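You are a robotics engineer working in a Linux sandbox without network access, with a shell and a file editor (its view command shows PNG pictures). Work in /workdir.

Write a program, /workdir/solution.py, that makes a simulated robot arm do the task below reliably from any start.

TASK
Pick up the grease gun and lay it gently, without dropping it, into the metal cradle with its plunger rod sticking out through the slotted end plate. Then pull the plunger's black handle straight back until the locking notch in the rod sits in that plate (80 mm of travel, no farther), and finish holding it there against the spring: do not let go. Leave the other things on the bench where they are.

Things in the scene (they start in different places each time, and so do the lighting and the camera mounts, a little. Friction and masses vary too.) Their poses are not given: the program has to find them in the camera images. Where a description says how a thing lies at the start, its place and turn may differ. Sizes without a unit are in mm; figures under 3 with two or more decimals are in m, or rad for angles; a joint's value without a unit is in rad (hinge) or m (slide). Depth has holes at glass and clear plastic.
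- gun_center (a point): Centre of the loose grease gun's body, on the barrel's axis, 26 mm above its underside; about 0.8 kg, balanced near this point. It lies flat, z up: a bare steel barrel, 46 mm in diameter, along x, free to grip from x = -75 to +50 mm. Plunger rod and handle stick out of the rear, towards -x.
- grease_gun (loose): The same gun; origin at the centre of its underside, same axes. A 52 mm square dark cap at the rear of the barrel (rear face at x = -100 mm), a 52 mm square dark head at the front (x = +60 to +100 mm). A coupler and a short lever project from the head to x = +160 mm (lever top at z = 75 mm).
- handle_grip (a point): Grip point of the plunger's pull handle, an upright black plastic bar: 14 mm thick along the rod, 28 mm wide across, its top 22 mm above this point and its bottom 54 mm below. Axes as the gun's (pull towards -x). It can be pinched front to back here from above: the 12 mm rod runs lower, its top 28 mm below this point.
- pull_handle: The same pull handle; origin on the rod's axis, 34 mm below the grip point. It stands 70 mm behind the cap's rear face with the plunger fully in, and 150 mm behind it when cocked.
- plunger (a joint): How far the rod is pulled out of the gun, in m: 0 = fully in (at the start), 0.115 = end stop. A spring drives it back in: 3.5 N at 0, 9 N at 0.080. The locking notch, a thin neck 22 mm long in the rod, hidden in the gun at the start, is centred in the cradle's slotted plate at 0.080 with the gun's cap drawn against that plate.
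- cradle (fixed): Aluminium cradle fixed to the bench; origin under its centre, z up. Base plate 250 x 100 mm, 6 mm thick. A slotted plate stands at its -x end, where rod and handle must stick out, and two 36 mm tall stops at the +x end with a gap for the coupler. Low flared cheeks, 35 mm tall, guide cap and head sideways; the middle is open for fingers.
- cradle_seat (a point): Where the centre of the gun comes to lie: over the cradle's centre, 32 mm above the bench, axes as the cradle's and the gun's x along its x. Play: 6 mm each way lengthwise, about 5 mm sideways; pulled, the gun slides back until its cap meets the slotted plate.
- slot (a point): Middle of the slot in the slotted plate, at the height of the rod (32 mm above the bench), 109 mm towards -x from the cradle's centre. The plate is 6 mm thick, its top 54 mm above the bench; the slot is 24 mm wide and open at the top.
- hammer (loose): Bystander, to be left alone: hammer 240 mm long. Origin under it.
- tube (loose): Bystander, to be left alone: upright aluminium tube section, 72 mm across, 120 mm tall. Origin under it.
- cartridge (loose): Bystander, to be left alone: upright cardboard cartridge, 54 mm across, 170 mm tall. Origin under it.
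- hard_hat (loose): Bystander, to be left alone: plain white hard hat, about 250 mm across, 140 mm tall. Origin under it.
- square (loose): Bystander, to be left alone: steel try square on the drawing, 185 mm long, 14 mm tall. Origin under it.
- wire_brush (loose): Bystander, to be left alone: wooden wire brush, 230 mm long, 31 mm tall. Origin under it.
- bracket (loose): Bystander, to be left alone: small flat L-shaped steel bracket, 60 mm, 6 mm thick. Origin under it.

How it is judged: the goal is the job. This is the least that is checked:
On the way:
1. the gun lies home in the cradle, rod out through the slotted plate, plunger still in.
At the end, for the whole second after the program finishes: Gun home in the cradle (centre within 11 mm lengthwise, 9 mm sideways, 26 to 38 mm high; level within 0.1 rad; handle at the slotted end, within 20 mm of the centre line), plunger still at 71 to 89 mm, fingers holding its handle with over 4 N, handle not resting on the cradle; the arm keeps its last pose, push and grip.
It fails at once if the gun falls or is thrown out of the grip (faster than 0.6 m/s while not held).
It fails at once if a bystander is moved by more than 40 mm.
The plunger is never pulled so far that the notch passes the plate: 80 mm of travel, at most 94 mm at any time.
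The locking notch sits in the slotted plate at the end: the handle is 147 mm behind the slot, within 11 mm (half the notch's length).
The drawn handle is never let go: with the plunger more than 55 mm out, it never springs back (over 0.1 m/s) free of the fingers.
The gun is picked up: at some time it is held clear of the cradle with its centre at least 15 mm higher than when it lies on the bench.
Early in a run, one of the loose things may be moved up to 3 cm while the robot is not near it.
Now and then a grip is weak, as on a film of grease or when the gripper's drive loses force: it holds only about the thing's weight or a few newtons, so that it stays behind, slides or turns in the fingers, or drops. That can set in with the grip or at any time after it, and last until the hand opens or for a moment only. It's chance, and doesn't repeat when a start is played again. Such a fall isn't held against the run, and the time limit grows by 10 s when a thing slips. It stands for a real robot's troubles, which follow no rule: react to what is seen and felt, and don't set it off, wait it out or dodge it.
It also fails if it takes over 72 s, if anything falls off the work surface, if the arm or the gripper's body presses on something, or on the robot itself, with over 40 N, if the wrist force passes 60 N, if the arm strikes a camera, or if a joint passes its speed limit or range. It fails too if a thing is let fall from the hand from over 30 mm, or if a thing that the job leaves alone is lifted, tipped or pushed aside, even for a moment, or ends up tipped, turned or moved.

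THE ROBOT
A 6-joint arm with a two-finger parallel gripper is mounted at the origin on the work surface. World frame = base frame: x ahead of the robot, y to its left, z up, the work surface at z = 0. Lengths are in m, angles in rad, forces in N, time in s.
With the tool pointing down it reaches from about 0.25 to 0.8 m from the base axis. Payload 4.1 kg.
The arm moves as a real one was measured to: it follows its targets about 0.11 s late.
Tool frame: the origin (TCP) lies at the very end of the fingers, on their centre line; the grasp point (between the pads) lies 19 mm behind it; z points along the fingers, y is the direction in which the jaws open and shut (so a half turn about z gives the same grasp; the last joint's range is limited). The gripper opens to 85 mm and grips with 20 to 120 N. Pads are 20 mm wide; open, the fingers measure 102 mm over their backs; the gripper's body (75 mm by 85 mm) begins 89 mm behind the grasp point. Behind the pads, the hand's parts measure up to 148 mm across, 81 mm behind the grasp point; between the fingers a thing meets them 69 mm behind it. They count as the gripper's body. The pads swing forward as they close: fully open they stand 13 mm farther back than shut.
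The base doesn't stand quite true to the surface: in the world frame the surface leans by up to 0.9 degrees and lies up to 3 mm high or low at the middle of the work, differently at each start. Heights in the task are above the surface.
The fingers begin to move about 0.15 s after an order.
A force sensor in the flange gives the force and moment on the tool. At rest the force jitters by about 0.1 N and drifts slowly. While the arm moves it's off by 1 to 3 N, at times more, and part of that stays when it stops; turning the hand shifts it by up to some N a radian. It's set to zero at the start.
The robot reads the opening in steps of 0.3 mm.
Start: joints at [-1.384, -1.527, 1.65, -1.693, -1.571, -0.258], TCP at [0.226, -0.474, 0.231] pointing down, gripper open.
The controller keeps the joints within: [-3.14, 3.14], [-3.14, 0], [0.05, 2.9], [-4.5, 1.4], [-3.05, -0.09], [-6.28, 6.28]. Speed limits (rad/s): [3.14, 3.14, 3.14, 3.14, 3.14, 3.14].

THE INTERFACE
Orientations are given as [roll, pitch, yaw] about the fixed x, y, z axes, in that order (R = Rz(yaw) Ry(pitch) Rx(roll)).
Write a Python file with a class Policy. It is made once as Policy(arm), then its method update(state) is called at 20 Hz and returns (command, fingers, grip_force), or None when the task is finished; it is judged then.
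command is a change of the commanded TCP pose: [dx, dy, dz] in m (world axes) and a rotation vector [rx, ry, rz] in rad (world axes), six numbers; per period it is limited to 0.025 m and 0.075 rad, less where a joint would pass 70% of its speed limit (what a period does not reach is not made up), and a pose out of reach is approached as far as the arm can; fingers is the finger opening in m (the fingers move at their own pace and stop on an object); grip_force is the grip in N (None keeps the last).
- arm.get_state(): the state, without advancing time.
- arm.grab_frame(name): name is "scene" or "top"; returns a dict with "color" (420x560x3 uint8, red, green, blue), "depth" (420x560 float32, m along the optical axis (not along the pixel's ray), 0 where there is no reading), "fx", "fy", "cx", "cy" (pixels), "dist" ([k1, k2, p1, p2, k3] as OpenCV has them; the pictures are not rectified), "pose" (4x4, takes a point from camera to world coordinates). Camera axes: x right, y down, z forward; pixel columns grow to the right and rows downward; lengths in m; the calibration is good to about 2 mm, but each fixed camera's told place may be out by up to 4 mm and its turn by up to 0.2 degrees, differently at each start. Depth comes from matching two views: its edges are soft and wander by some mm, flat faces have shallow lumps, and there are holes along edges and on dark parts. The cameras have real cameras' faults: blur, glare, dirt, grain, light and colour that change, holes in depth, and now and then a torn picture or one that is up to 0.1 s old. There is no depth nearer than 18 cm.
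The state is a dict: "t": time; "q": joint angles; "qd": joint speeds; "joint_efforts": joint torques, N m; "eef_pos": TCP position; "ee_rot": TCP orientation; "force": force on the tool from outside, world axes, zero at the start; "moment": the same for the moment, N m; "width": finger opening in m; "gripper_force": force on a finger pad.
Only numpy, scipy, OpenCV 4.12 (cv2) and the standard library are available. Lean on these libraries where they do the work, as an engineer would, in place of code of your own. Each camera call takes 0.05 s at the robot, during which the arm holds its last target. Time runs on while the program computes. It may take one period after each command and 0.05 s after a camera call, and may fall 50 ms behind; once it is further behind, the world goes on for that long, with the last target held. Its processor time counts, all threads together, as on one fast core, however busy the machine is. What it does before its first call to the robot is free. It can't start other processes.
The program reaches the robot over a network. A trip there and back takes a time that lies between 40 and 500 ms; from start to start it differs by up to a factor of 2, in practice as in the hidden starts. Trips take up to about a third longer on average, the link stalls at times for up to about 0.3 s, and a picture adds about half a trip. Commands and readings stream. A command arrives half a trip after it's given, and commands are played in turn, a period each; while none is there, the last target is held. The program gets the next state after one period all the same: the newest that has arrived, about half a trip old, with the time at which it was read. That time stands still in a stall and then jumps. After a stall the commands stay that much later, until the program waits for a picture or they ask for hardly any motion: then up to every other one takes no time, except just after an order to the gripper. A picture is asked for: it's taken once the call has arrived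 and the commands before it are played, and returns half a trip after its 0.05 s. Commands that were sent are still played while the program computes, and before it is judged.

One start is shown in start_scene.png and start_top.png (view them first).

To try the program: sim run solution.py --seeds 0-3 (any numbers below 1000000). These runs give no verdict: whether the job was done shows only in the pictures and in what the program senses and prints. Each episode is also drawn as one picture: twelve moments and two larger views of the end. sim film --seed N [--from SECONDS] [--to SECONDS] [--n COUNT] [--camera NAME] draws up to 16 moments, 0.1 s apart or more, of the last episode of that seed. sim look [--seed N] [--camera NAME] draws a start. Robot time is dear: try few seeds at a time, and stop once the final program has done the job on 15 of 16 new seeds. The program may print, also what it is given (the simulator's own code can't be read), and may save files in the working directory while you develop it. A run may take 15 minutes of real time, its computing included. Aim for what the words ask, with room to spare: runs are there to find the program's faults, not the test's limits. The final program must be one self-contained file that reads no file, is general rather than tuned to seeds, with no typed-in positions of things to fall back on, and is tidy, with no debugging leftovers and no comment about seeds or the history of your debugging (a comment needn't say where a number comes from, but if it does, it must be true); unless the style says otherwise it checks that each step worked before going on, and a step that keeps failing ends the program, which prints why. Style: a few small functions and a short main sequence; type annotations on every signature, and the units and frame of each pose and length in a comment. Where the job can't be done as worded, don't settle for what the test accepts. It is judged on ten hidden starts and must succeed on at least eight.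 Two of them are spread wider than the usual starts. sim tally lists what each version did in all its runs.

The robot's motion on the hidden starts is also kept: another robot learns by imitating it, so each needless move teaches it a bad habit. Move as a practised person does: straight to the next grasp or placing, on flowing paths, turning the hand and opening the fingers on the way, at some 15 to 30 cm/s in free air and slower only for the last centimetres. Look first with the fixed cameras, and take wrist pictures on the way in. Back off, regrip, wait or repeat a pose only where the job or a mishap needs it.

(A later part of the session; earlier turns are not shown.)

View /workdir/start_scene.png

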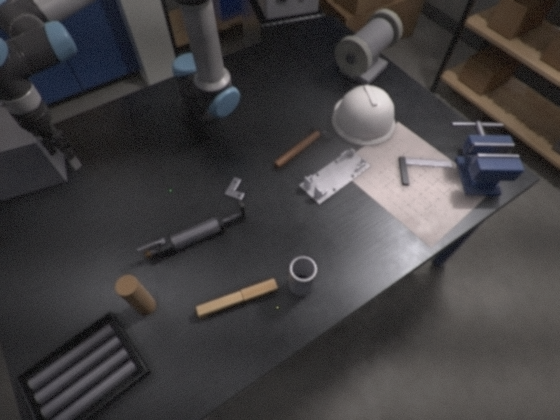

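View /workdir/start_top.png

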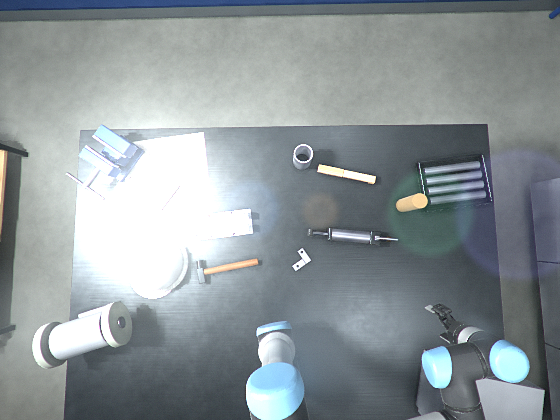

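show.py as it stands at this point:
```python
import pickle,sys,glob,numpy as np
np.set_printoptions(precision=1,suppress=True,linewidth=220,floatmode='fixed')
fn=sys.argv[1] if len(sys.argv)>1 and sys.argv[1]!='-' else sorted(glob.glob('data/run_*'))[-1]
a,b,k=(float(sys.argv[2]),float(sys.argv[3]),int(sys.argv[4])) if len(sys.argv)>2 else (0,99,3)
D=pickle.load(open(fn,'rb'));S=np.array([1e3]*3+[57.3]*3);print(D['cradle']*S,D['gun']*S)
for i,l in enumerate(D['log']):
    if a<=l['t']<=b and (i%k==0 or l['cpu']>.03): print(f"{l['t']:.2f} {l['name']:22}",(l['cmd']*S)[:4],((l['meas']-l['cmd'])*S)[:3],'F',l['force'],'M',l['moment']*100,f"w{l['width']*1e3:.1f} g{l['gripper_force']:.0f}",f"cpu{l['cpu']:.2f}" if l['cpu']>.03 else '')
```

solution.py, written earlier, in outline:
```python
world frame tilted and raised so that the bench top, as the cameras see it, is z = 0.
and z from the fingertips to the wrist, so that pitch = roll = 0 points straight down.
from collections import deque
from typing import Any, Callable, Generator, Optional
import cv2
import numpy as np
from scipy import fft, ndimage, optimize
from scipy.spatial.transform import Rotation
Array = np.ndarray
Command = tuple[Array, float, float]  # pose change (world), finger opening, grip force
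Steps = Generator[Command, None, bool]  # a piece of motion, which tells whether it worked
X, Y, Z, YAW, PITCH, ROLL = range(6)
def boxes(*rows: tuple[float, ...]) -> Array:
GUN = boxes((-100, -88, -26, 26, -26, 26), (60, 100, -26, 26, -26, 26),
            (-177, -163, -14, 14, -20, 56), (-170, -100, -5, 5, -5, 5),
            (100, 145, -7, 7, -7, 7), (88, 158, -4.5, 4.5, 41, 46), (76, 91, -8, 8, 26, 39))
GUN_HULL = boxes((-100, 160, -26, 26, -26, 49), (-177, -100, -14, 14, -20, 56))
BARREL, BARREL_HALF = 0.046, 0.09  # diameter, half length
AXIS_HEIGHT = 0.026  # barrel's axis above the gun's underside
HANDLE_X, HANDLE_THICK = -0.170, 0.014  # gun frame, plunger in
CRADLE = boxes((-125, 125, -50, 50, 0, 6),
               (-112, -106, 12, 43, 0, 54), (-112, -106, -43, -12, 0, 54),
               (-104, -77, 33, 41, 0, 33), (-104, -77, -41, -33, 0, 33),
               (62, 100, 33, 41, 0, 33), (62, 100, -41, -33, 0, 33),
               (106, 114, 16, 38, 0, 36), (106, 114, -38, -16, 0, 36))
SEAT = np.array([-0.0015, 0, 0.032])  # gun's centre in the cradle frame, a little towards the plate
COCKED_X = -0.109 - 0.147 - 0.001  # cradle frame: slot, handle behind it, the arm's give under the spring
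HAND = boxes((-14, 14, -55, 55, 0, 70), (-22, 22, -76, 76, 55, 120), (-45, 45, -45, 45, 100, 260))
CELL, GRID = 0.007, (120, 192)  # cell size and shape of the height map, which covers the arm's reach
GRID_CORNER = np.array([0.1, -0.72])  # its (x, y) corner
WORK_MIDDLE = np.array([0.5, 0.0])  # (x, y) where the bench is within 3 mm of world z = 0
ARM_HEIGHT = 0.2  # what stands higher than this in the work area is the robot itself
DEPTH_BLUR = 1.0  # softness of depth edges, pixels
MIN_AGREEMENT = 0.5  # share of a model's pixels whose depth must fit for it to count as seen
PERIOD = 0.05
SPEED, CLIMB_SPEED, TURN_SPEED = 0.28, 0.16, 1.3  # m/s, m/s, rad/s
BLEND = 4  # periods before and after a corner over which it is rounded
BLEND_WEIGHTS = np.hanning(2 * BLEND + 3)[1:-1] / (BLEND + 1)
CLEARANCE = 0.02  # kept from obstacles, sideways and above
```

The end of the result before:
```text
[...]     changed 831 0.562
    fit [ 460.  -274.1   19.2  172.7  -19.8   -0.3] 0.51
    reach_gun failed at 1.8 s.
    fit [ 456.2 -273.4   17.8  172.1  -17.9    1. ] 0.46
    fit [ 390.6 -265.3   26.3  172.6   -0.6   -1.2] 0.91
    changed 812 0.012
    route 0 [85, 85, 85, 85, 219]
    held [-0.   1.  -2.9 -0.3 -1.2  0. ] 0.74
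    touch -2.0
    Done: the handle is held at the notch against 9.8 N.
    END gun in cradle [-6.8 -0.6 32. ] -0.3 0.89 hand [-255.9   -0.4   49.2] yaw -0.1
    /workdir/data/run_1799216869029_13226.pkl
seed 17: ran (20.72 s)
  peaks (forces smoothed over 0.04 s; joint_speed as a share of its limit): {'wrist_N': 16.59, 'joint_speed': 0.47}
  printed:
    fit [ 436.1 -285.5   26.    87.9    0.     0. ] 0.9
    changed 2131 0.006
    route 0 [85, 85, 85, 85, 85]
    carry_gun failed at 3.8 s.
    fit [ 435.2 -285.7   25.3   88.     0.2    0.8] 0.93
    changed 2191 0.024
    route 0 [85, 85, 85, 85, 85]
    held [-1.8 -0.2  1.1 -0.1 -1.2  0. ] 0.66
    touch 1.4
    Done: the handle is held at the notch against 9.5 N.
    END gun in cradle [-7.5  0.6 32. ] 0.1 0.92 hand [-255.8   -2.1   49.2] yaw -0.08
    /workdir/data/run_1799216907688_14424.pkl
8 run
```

```bash
cd /workdir; cat > r.py <<'E'
import pickle,glob,numpy as np,cv2,importlib,sys
import solution as S
from solution import *
np.set_printoptions(precision=1,suppress=True,linewidth=200)
U=np.array([1e3]*3+[57.3]*3)
class Arm:
    def __init__(s,fr): s.fr=list(fr)
    def grab_frame(s,n):
        k=s.fr.pop(0); assert k[1]==n; return k[2]
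def eyes_of(fn):
    D=pickle.load(open(fn,'rb')); return D,Eyes(Arm(D['frames']),D['log'][0])
def pic(v):
    h=cv2.applyColorMap(np.clip((v.height+.01)/.15*255,0,255).astype(np.uint8),cv2.COLORMAP_TURBO);h[~v.valid]=0
    return np.hstack([v.color[...,::-1],h])
E
cat > v3.py <<'E'
from r import *
rows=[]
for fn,idx in (('data/run_1799216791871_11395.pkl',(3,4)),('data/run_1799216869029_13226.pkl',(3,4))):
    D,e=eyes_of(fn); vs=[View(e.cameras[D['frames'][i][1]],D['frames'][i][2],D['frames'][i][3]) for i in idx]
    rows.append(np.hstack([pic(v)[100:400] for v in vs]))
D,e=eyes_of('data/run_1799216791794_11392.pkl');rows.append(np.hstack([pic(v)[100:400] for v in e.views]))
D,e=eyes_of('data/run_1799216860642_13144.pkl');rows.append(np.hstack([pic(v)[100:400] for v in e.views]))
cv2.imwrite('pics/h.png',np.vstack(rows))
E
python v3.py; python show.py data/run_1799216791871_11395.pkl 6.5 9 1 | cut -c1-150;  python show.py data/run_1799216907688_14424.pkl 3.2 5 1 | cut -c1-160
```

View /workdir/pics/h.png

```text
[543.9 194.2   0.0  81.3   0.0   0.0] [543.5 192.7  32.0  81.3   0.0   0.0]
6.53 close/wait             [ 559.8 -267.8    0.6   14.3] [ 0.3 -0.1  0.5] F [ 4.0 -0.5  6.6] M [ 17.8 -27.7   0.7] w50.1 g63 
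6.58 close/wait             [ 559.8 -267.8    0.6   14.3] [ 0.3 -0.1  0.5] F [ 3.9 -0.7  6.6] M [ 19.5 -28.0   1.5] w50.1 g63 
6.62 close/wait             [ 559.8 -267.8    0.6   14.3] [ 0.3 -0.1  0.5] F [ 4.1 -0.5  6.4] M [ 19.0 -28.4   1.1] w50.1 g63 
6.67 close/wait             [ 559.8 -267.8    0.6   14.3] [ 0.3 -0.1  0.5] F [ 3.9 -0.6  6.6] M [ 19.9 -29.4   0.9] w50.1 g63 
6.72 close/wait             [ 559.8 -267.8    0.6   14.3] [ 0.3 -0.1  0.5] F [ 4.0 -0.7  6.6] M [ 19.0 -28.0   1.8] w50.1 g63 
6.78 close/wait             [ 559.8 -267.8    0.6   14.3] [ 0.3 -0.1  0.5] F [ 4.1 -0.7  6.3] M [ 18.3 -29.2   0.7] w50.1 g63 
6.83 close/wait             [ 559.8 -267.8    0.6   14.3] [ 0.3 -0.1  0.5] F [ 3.8 -0.6  6.3] M [ 18.9 -28.3   0.8] w50.1 g63 
6.88 close/wait             [ 559.8 -267.8    0.6   14.3] [ 0.3 -0.1  0.5] F [ 3.9 -0.4  6.5] M [ 18.0 -28.7   1.7] w50.1 g63 
6.92 close/wait             [ 559.8 -267.8    0.6   14.3] [ 0.3 -0.1  0.5] F [ 3.6 -0.4  6.5] M [ 18.7 -29.0   0.5] w50.1 g63 
6.97 close/wait             [ 559.8 -267.8    0.6   14.3] [ 0.3 -0.1  0.5] F [ 3.8 -0.5  6.4] M [ 18.4 -28.9   1.7] w50.1 g63 
7.03 close/wait             [ 559.8 -267.8    0.6   14.3] [ 0.3 -0.1  0.5] F [ 4.0 -0.7  6.4] M [ 17.2 -30.4   0.1] w50.1 g63 
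7.08 close/wait             [ 559.8 -267.8    0.6   14.3] [ 0.3 -0.1  0.5] F [ 4.1 -0.3  6.7] M [ 19.3 -28.3   1.2] w50.1 g63 
7.12 close/wait             [ 559.8 -267.8    0.6   14.3] [ 0.3 -0.1  0.5] F [ 3.9 -0.7  6.5] M [ 18.0 -29.0   2.0] w50.1 g63 
7.17 close/wait             [ 559.8 -267.8    0.6   14.3] [ 0.3 -0.1  0.5] F [ 3.9 -0.6  6.7] M [ 19.3 -28.6   2.7] w50.1 g63 
7.22 close/wait             [ 559.8 -267.8    0.6   14.3] [ 0.3 -0.1  0.5] F [ 3.9 -0.7  6.4] M [ 19.6 -28.3   1.2] w50.1 g63 
7.28 close/wait             [ 559.8 -267.8    0.6   14.3] [ 0.3 -0.1  0.5] F [ 4.2 -0.7  6.3] M [ 17.4 -28.6   2.3] w50.1 g63 
7.33 close/wait             [ 559.8 -267.8    0.6   14.3] [ 0.3 -0.1  0.5] F [ 4.3 -0.7  6.4] M [ 18.5 -29.3   2.0] w50.1 g63 
7.38 close/wait             [ 559.8 -267.8    0.6   14.3] [ 0.3 -0.1  0.5] F [ 3.9 -0.6  6.7] M [ 18.6 -28.3   1.2] w50.1 g63 
7.42 close/wait             [ 559.8 -267.8    0.6   14.3] [ 0.3 -0.1  0.5] F [ 4.1 -0.7  6.5] M [ 18.3 -28.8   2.0] w50.1 g63 
7.47 close/wait             [ 559.8 -267.8    0.6   14.3] [ 0.3 -0.1  0.5] F [ 3.9 -0.8  6.6] M [ 19.7 -29.3   1.7] w50.1 g63 
7.53 close/wait             [ 559.8 -267.8    0.6   14.3] [ 0.3 -0.1  0.5] F [ 4.2 -0.8  6.8] M [ 19.0 -29.2   1.7] w50.1 g63 
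7.58 close/wait             [ 559.8 -267.8    0.6   14.3] [ 0.3 -0.1  0.5] F [ 4.1 -0.5  6.4] M [ 19.3 -29.6   1.8] w50.1 g63 
7.62 close/wait             [ 559.8 -267.8    0.6   14.3] [ 0.3 -0.1  0.5] F [ 4.1 -0.5  6.6] M [ 19.0 -27.8   2.1] w50.1 g63 
7.67 open/wait              [ 559.8 -267.8    0.6   14.3] [ 0.3 -0.1  0.5] F [ 4.4 -0.7  6.4] M [ 19.3 -28.9   1.7] w50.1 g63 
7.72 open/wait              [ 559.8 -267.8    0.6   14.3] [ 0.3 -0.1  0.5] F [ 4.2 -0.7  6.6] M [ 17.9 -28.5   1.5] w50.1 g63 
7.78 open/wait              [ 559.8 -267.8    0.6   14.3] [ 0.3 -0.1  0.5] F [ 4.1 -0.7  6.5] M [ 18.3 -28.8   3.1] w50.1 g63 
7.83 open/wait              [ 559.8 -267.8    0.6   14.3] [ 0.3 -0.1  0.5] F [ 4.1 -0.7  6.6] M [ 18.2 -29.1   0.7] w50.1 g63 
7.88 open/wait              [ 559.8 -267.8    0.6   14.3] [ 0.3 -0.1  0.5] F [ 4.1 -0.5  6.6] M [ 18.8 -28.7   2.3] w50.1 g63 
7.92 open/wait              [ 559.8 -267.8    0.6   14.3] [ 0.3 -0.1  0.4] F [ 3.2 -1.4 -1.7] M [ 15.5 -67.8   7.8] w51.4 g14 
7.97 recover/follow         [ 559.8 -267.8    0.8   14.3] [ 0.0  0.0 -0.1] F [ 3.1 -1.3  1.5] M [ 14.5 -48.7   5.1] w58.6 g0 
8.03 recover/follow         [ 559.8 -267.8    1.5   14.3] [-0.0  0.0 -0.8] F [ 3.3 -1.1  1.6] M [ 13.9 -49.1   5.4] w66.0 g0 
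8.07 recover/follow         [ 559.8 -267.8    3.2   14.3] [ 0.0 -0.0 -2.6] F [ 3.3 -1.3  1.4] M [ 12.7 -48.5   5.6] w73.5 g0 
8.12 recover/follow         [ 559.8 -267.8    6.4   14.3] [ 0.0 -0.0 -5.8] F [ 3.1 -1.5  1.4] M [ 12.6 -49.2   5.4] w75.8 g0 
8.18 recover/follow         [ 559.8 -267.8   11.2   14.3] [ -0.0   0.0 -10.4] F [ 3.2 -1.5  1.0] M [ 13.3 -48.7   5.7] w76.1 g0 
8.22 recover/follow         [ 559.8 -267.8   17.4   14.3] [ -0.1   0.0 -16.2] F [ 3.6 -1.6  0.6] M [ 13.0 -51.3   6.1] w76.1 g0 
8.28 recover/follow         [ 559.8 -267.8   24.6   14.3] [ -0.1   0.1 -22.3] F [ 3.3 -1.2  0.1] M [ 15.0 -51.8   5.8] w76.1 g0 
8.32 recover/follow         [ 559.8 -267.8   32.4   14.3] [ -0.2   0.1 -27.8] F [ 4.1 -1.5 -0.4] M [ 15.7 -55.0   8.4] w76.1 g0 
8.38 recover/follow         [ 559.8 -267.8   40.4   14.3] [ -0.2   0.1 -32.1] F [ 3.8 -2.0 -0.3] M [ 15.9 -51.8   8.2] w76.1 g0 
8.43 recover/follow         [ 559.8 -267.8   48.4   14.3] [ -0.2   0.1 -35.0] F [ 4.2 -1.7 -0.6] M [ 16.2 -53.9   8.2] w76.1 g0 
8.47 recover/follow         [ 559.8 -267.8   56.3   14.3] [ -0.1   0.1 -36.7] F [ 3.5 -1.8 -0.6] M [ 15.9 -54.4   7.5] w76.1 g0 
8.53 recover/follow         [ 559.8 -267.8   64.3   14.3] [ -0.1   0.0 -37.5] F [ 3.6 -2.5  0.1] M [ 17.4 -52.5  10.3] w76.1 g0 
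8.57 recover/follow         [ 559.8 -267.8   72.2   14.3] [ -0.0  -0.0 -37.8] F [ 3.6 -1.5 -0.2] M [ 14.2 -52.1   6.2] w76.1 g0 
8.62 recover/follow         [ 559.8 -267.8   80.2   14.3] [  0.0  -0.0 -37.9] F [ 3.9 -2.8  0.4] M [ 13.9 -52.3   9.8] w76.1 g0 
8.68 recover/follow         [ 559.8 -267.8   88.2   14.3] [  0.1  -0.0 -38.0] F [ 3.9 -2.0  0.5] M [ 13.6 -53.1   6.6] w76.1 g0 
8.72 recover/follow         [ 559.8 -267.8   96.0   14.3] [  0.1  -0.1 -37.8] F [ 4.1 -2.7  0.6] M [ 14.7 -52.0  11.2] w76.1 g0 
8.78 recover/follow         [ 559.8 -267.8  103.2   14.3] [  0.1  -0.1 -37.1] F [ 4.2 -1.5  0.5] M [ 14.8 -51.0   8.8] w76.1 g0 
8.82 recover/follow         [ 559.8 -267.8  109.4   14.3] [  0.1  -0.1 -35.4] F [ 3.3 -1.7  0.2] M [ 14.5 -50.4   8.3] w76.1 g0 
8.88 recover/follow         [ 559.8 -267.8  114.2   14.3] [  0.1  -0.1 -32.2] F [ 3.3 -2.2  0.0] M [ 15.6 -53.5   7.7] w76.1 g0 
8.93 recover/follow         [ 559.8 -267.8  117.4   14.3] [  0.1  -0.1 -27.5] F [ 3.7 -1.8 -0.6] M [ 14.3 -55.4   8.3] w76.1 g0 
8.97 recover/follow         [ 559.8 -267.8  119.1   14.3] [  0.1  -0.1 -21.8] F [ 3.1 -1.8  0.4] M [ 12.6 -51.0   6.8] w76.1 g0 
[646.9 116.8   0.0  85.2   0.0   0.0] [648.6 115.2  32.0  85.2   0.0   0.0]
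3.23 close/wait             [ 436.1 -285.5    9.0  -92.2] [-0.1  0.1  0.1] F [1.2 0.2 0.8] M [-3.7  8.6 -3.6] w76.1 g0 
3.27 close/wait             [ 436.1 -285.5    9.0  -92.2] [-0.0  0.0  0.0] F [1.4 0.1 0.5] M [-4.2  8.8 -0.7] w74.5 g0 
3.33 close/wait             [ 436.1 -285.5    9.0  -92.2] [-0.0  0.0  0.0] F [1.5 0.3 0.7] M [-3.2  9.1 -1.4] w67.6 g0 
3.38 close/wait             [ 436.1 -285.5    9.0  -92.2] [-0.0  0.0  0.0] F [1.3 0.3 0.6] M [-2.8 11.1 -2.7] w60.1 g0 
3.42 close/wait             [ 436.1 -285.5    9.0  -92.2] [ 0.0  0.0 -0.0] F [1.2 0.3 0.9] M [-0.5 10.7 -1.3] w52.7 g0 
3.48 close/wait             [ 436.1 -285.5    9.0  -92.2] [-0.0 -0.0  0.0] F [-3.8  2.6 18.0] M [ 72.4 136.0   1.1] w45.2 g11 
3.52 carry_gun/follow       [ 436.1 -285.5    9.1  -92.2] [ 0.4 -0.4  0.6] F [ 0.8  1.5 10.2] M [47.4 52.8  3.4] w42.4 g61 
3.58 carry_gun/follow       [ 436.1 -285.5    9.8  -92.2] [ 0.4 -0.4 -0.1] F [ 1.2  0.9 11.7] M [39.4 47.5  4.5] w42.4 g61 
3.62 carry_gun/follow       [ 436.1 -285.5   11.4  -92.2] [ 0.4 -0.4 -1.8] F [ 1.1  0.9 11.7] M [36.2 45.5  3.4] w42.4 g61 
3.67 carry_gun/follow       [ 436.1 -285.5   14.4  -92.2] [ 0.4 -0.4 -4.8] F [1.9 0.1 8.6] M [8.5 1.6 2.7] w42.1 g62 
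3.73 carry_gun/follow       [ 436.1 -285.5   18.9  -92.2] [ 0.4 -0.4 -9.3] F [ 3.5 -1.7  2.8] M [-44.7 -46.5  -0.7] w42.1 g61 
3.77 set_down/wait          [ 436.1 -285.5   18.9  -92.2] [ 0.1 -0.1 -9.2] F [ 2.6 -0.4 -2.1] M [-15.7  -8.5  -2.1] w43.7 g34 
3.83 set_down/wait          [ 436.1 -285.5   18.9  -92.2] [-0.1  0.1 -8.3] F [ 2.7 -0.4 -2.3] M [ -4.1 -16.7  -2.3] w43.7 g33 
3.88 set_down/wait          [ 436.1 -285.5   18.9  -92.2] [-0.2  0.2 -6.2] F [ 2.6 -1.8 -8.4] M [-35.6 -21.0  -3.1] w41.4 g70 
3.92 set_down/wait          [ 436.1 -285.5   18.9  -92.2] [-0.4  0.4 -3.6] F [ 1.7  0.2 -6.6] M [ 7.0 13.0 -2.2] w41.4 g70 
3.98 set_down/wait          [ 436.1 -285.5   18.9  -92.2] [-0.3  0.3 -1.8] F [ 1.8  0.2 -7.0] M [-5.6  5.7 -3.1] w41.4 g70 
4.03 set_down/creep_down    [ 436.1 -285.5   18.5  -92.2] [-0.3  0.3 -0.6] F [ 1.1  0.2 -7.5] M [-2.2  3.9 -1.2] w41.4 g70 
4.08 set_down/creep_down    [ 436.1 -285.5   18.1  -92.2] [-0.3  0.4  0.1] F [ 1.5  0.8 -8.1] M [-3.8  5.9 -2.2] w41.4 g70 
4.12 set_down/creep_down    [ 436.1 -285.5   17.7  -92.2] [-0.4  0.4  0.6] F [ 1.5  0.3 -8.1] M [-4.4  5.6 -3.0] w41.4 g70 
4.17 set_down/creep_down    [ 436.1 -285.5   17.3  -92.2] [-0.3  0.4  1.0] F [ 1.5  0.4 -8.0] M [ 0.1  6.2 -2.7] w41.4 g70 
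4.22 set_down/creep_down    [ 436.1 -285.5   16.9  -92.2] [-0.4  0.4  1.2] F [ 1.2  0.3 -7.5] M [-1.3  8.4 -0.0] w41.4 g70 
4.28 set_down/creep_down    [ 436.1 -285.5   16.5  -92.2] [-0.4  0.4  1.3] F [ 1.3  0.2 -7.5] M [-1.8  7.1 -0.8] w41.4 g70 
4.33 set_down/creep_down    [ 436.1 -285.5   16.1  -92.2] [-0.4  0.4  1.3] F [ 1.9  0.3 -7.6] M [-1.8  8.5 -2.3] w41.4 g70 
4.38 set_down/creep_down    [ 436.1 -285.5   15.7  -92.2] [-0.4  0.4  1.3] F [ 1.9  0.0 -6.4] M [ 0.6 11.7 -2.0] w41.4 g70 
4.42 set_down/creep_down    [ 436.1 -285.5   15.3  -92.2] [-0.4  0.4  1.3] F [ 1.4 -0.2 -6.7] M [ 1.7  8.7 -2.2] w41.4 g70 
4.47 set_down/creep_down    [ 436.1 -285.5   14.9  -92.2] [-0.4  0.4  1.3] F [ 1.4  0.2 -6.9] M [ 0.2  8.8 -0.7] w41.4 g70 
4.53 set_down/creep_down    [ 436.1 -285.5   14.5  -92.2] [-0.4  0.4  1.3] F [ 1.2  0.1 -7.1] M [-0.3  9.3 -2.5] w41.4 g70 
4.58 set_down/creep_down    [ 436.1 -285.5   14.1  -92.2] [-0.4  0.4  1.3] F [ 1.1 -0.2 -6.9] M [ 0.9  9.0 -0.7] w41.4 g70 
4.62 set_down/creep_down    [ 436.1 -285.5   13.7  -92.2] [-0.4  0.4  1.3] F [ 1.1  0.1 -6.4] M [3.0 8.2 0.2] w41.4 g70 
4.67 set_down/creep_down    [ 436.1 -285.5   13.3  -92.2] [-0.4  0.4  1.3] F [ 0.5 -0.3 -7.0] M [-1.3  6.5 -1.1] w41.4 g70 
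4.72 set_down/creep_down    [ 436.1 -285.5   12.9  -92.2] [-0.4  0.4  1.3] F [ 0.8 -0.4 -6.9] M [0.5 5.8 0.4] w41.4 g70 
4.78 set_down/creep_down    [ 436.1 -285.5   12.5  -92.2] [-0.4  0.4  1.3] F [ 1.0 -0.2 -7.5] M [0.5 6.6 0.2] w41.4 g70 
4.83 set_down/creep_down    [ 436.1 -285.5   12.1  -92.2] [-0.4  0.4  1.3] F [ 1.0 -0.7 -6.9] M [2.3 7.9 0.2] w41.4 g70 
4.88 set_down/creep_down    [ 436.1 -285.5   11.7  -92.2] [-0.4  0.4  1.3] F [ 1.0 -0.1 -7.5] M [ 0.2  5.6 -1.6] w41.4 g70 
4.92 set_down/creep_down    [ 436.1 -285.5   11.3  -92.2] [-0.4  0.4  1.3] F [ 1.1  0.3 -7.0] M [ 3.3  4.7 -1.3] w41.4 g70 
4.97 set_down/creep_down    [ 436.1 -285.5   10.9  -92.2] [-0.3  0.4  1.4] F [0.4 1.4 0.6] M [32.5 30.5  1.2] w41.4 g71
```

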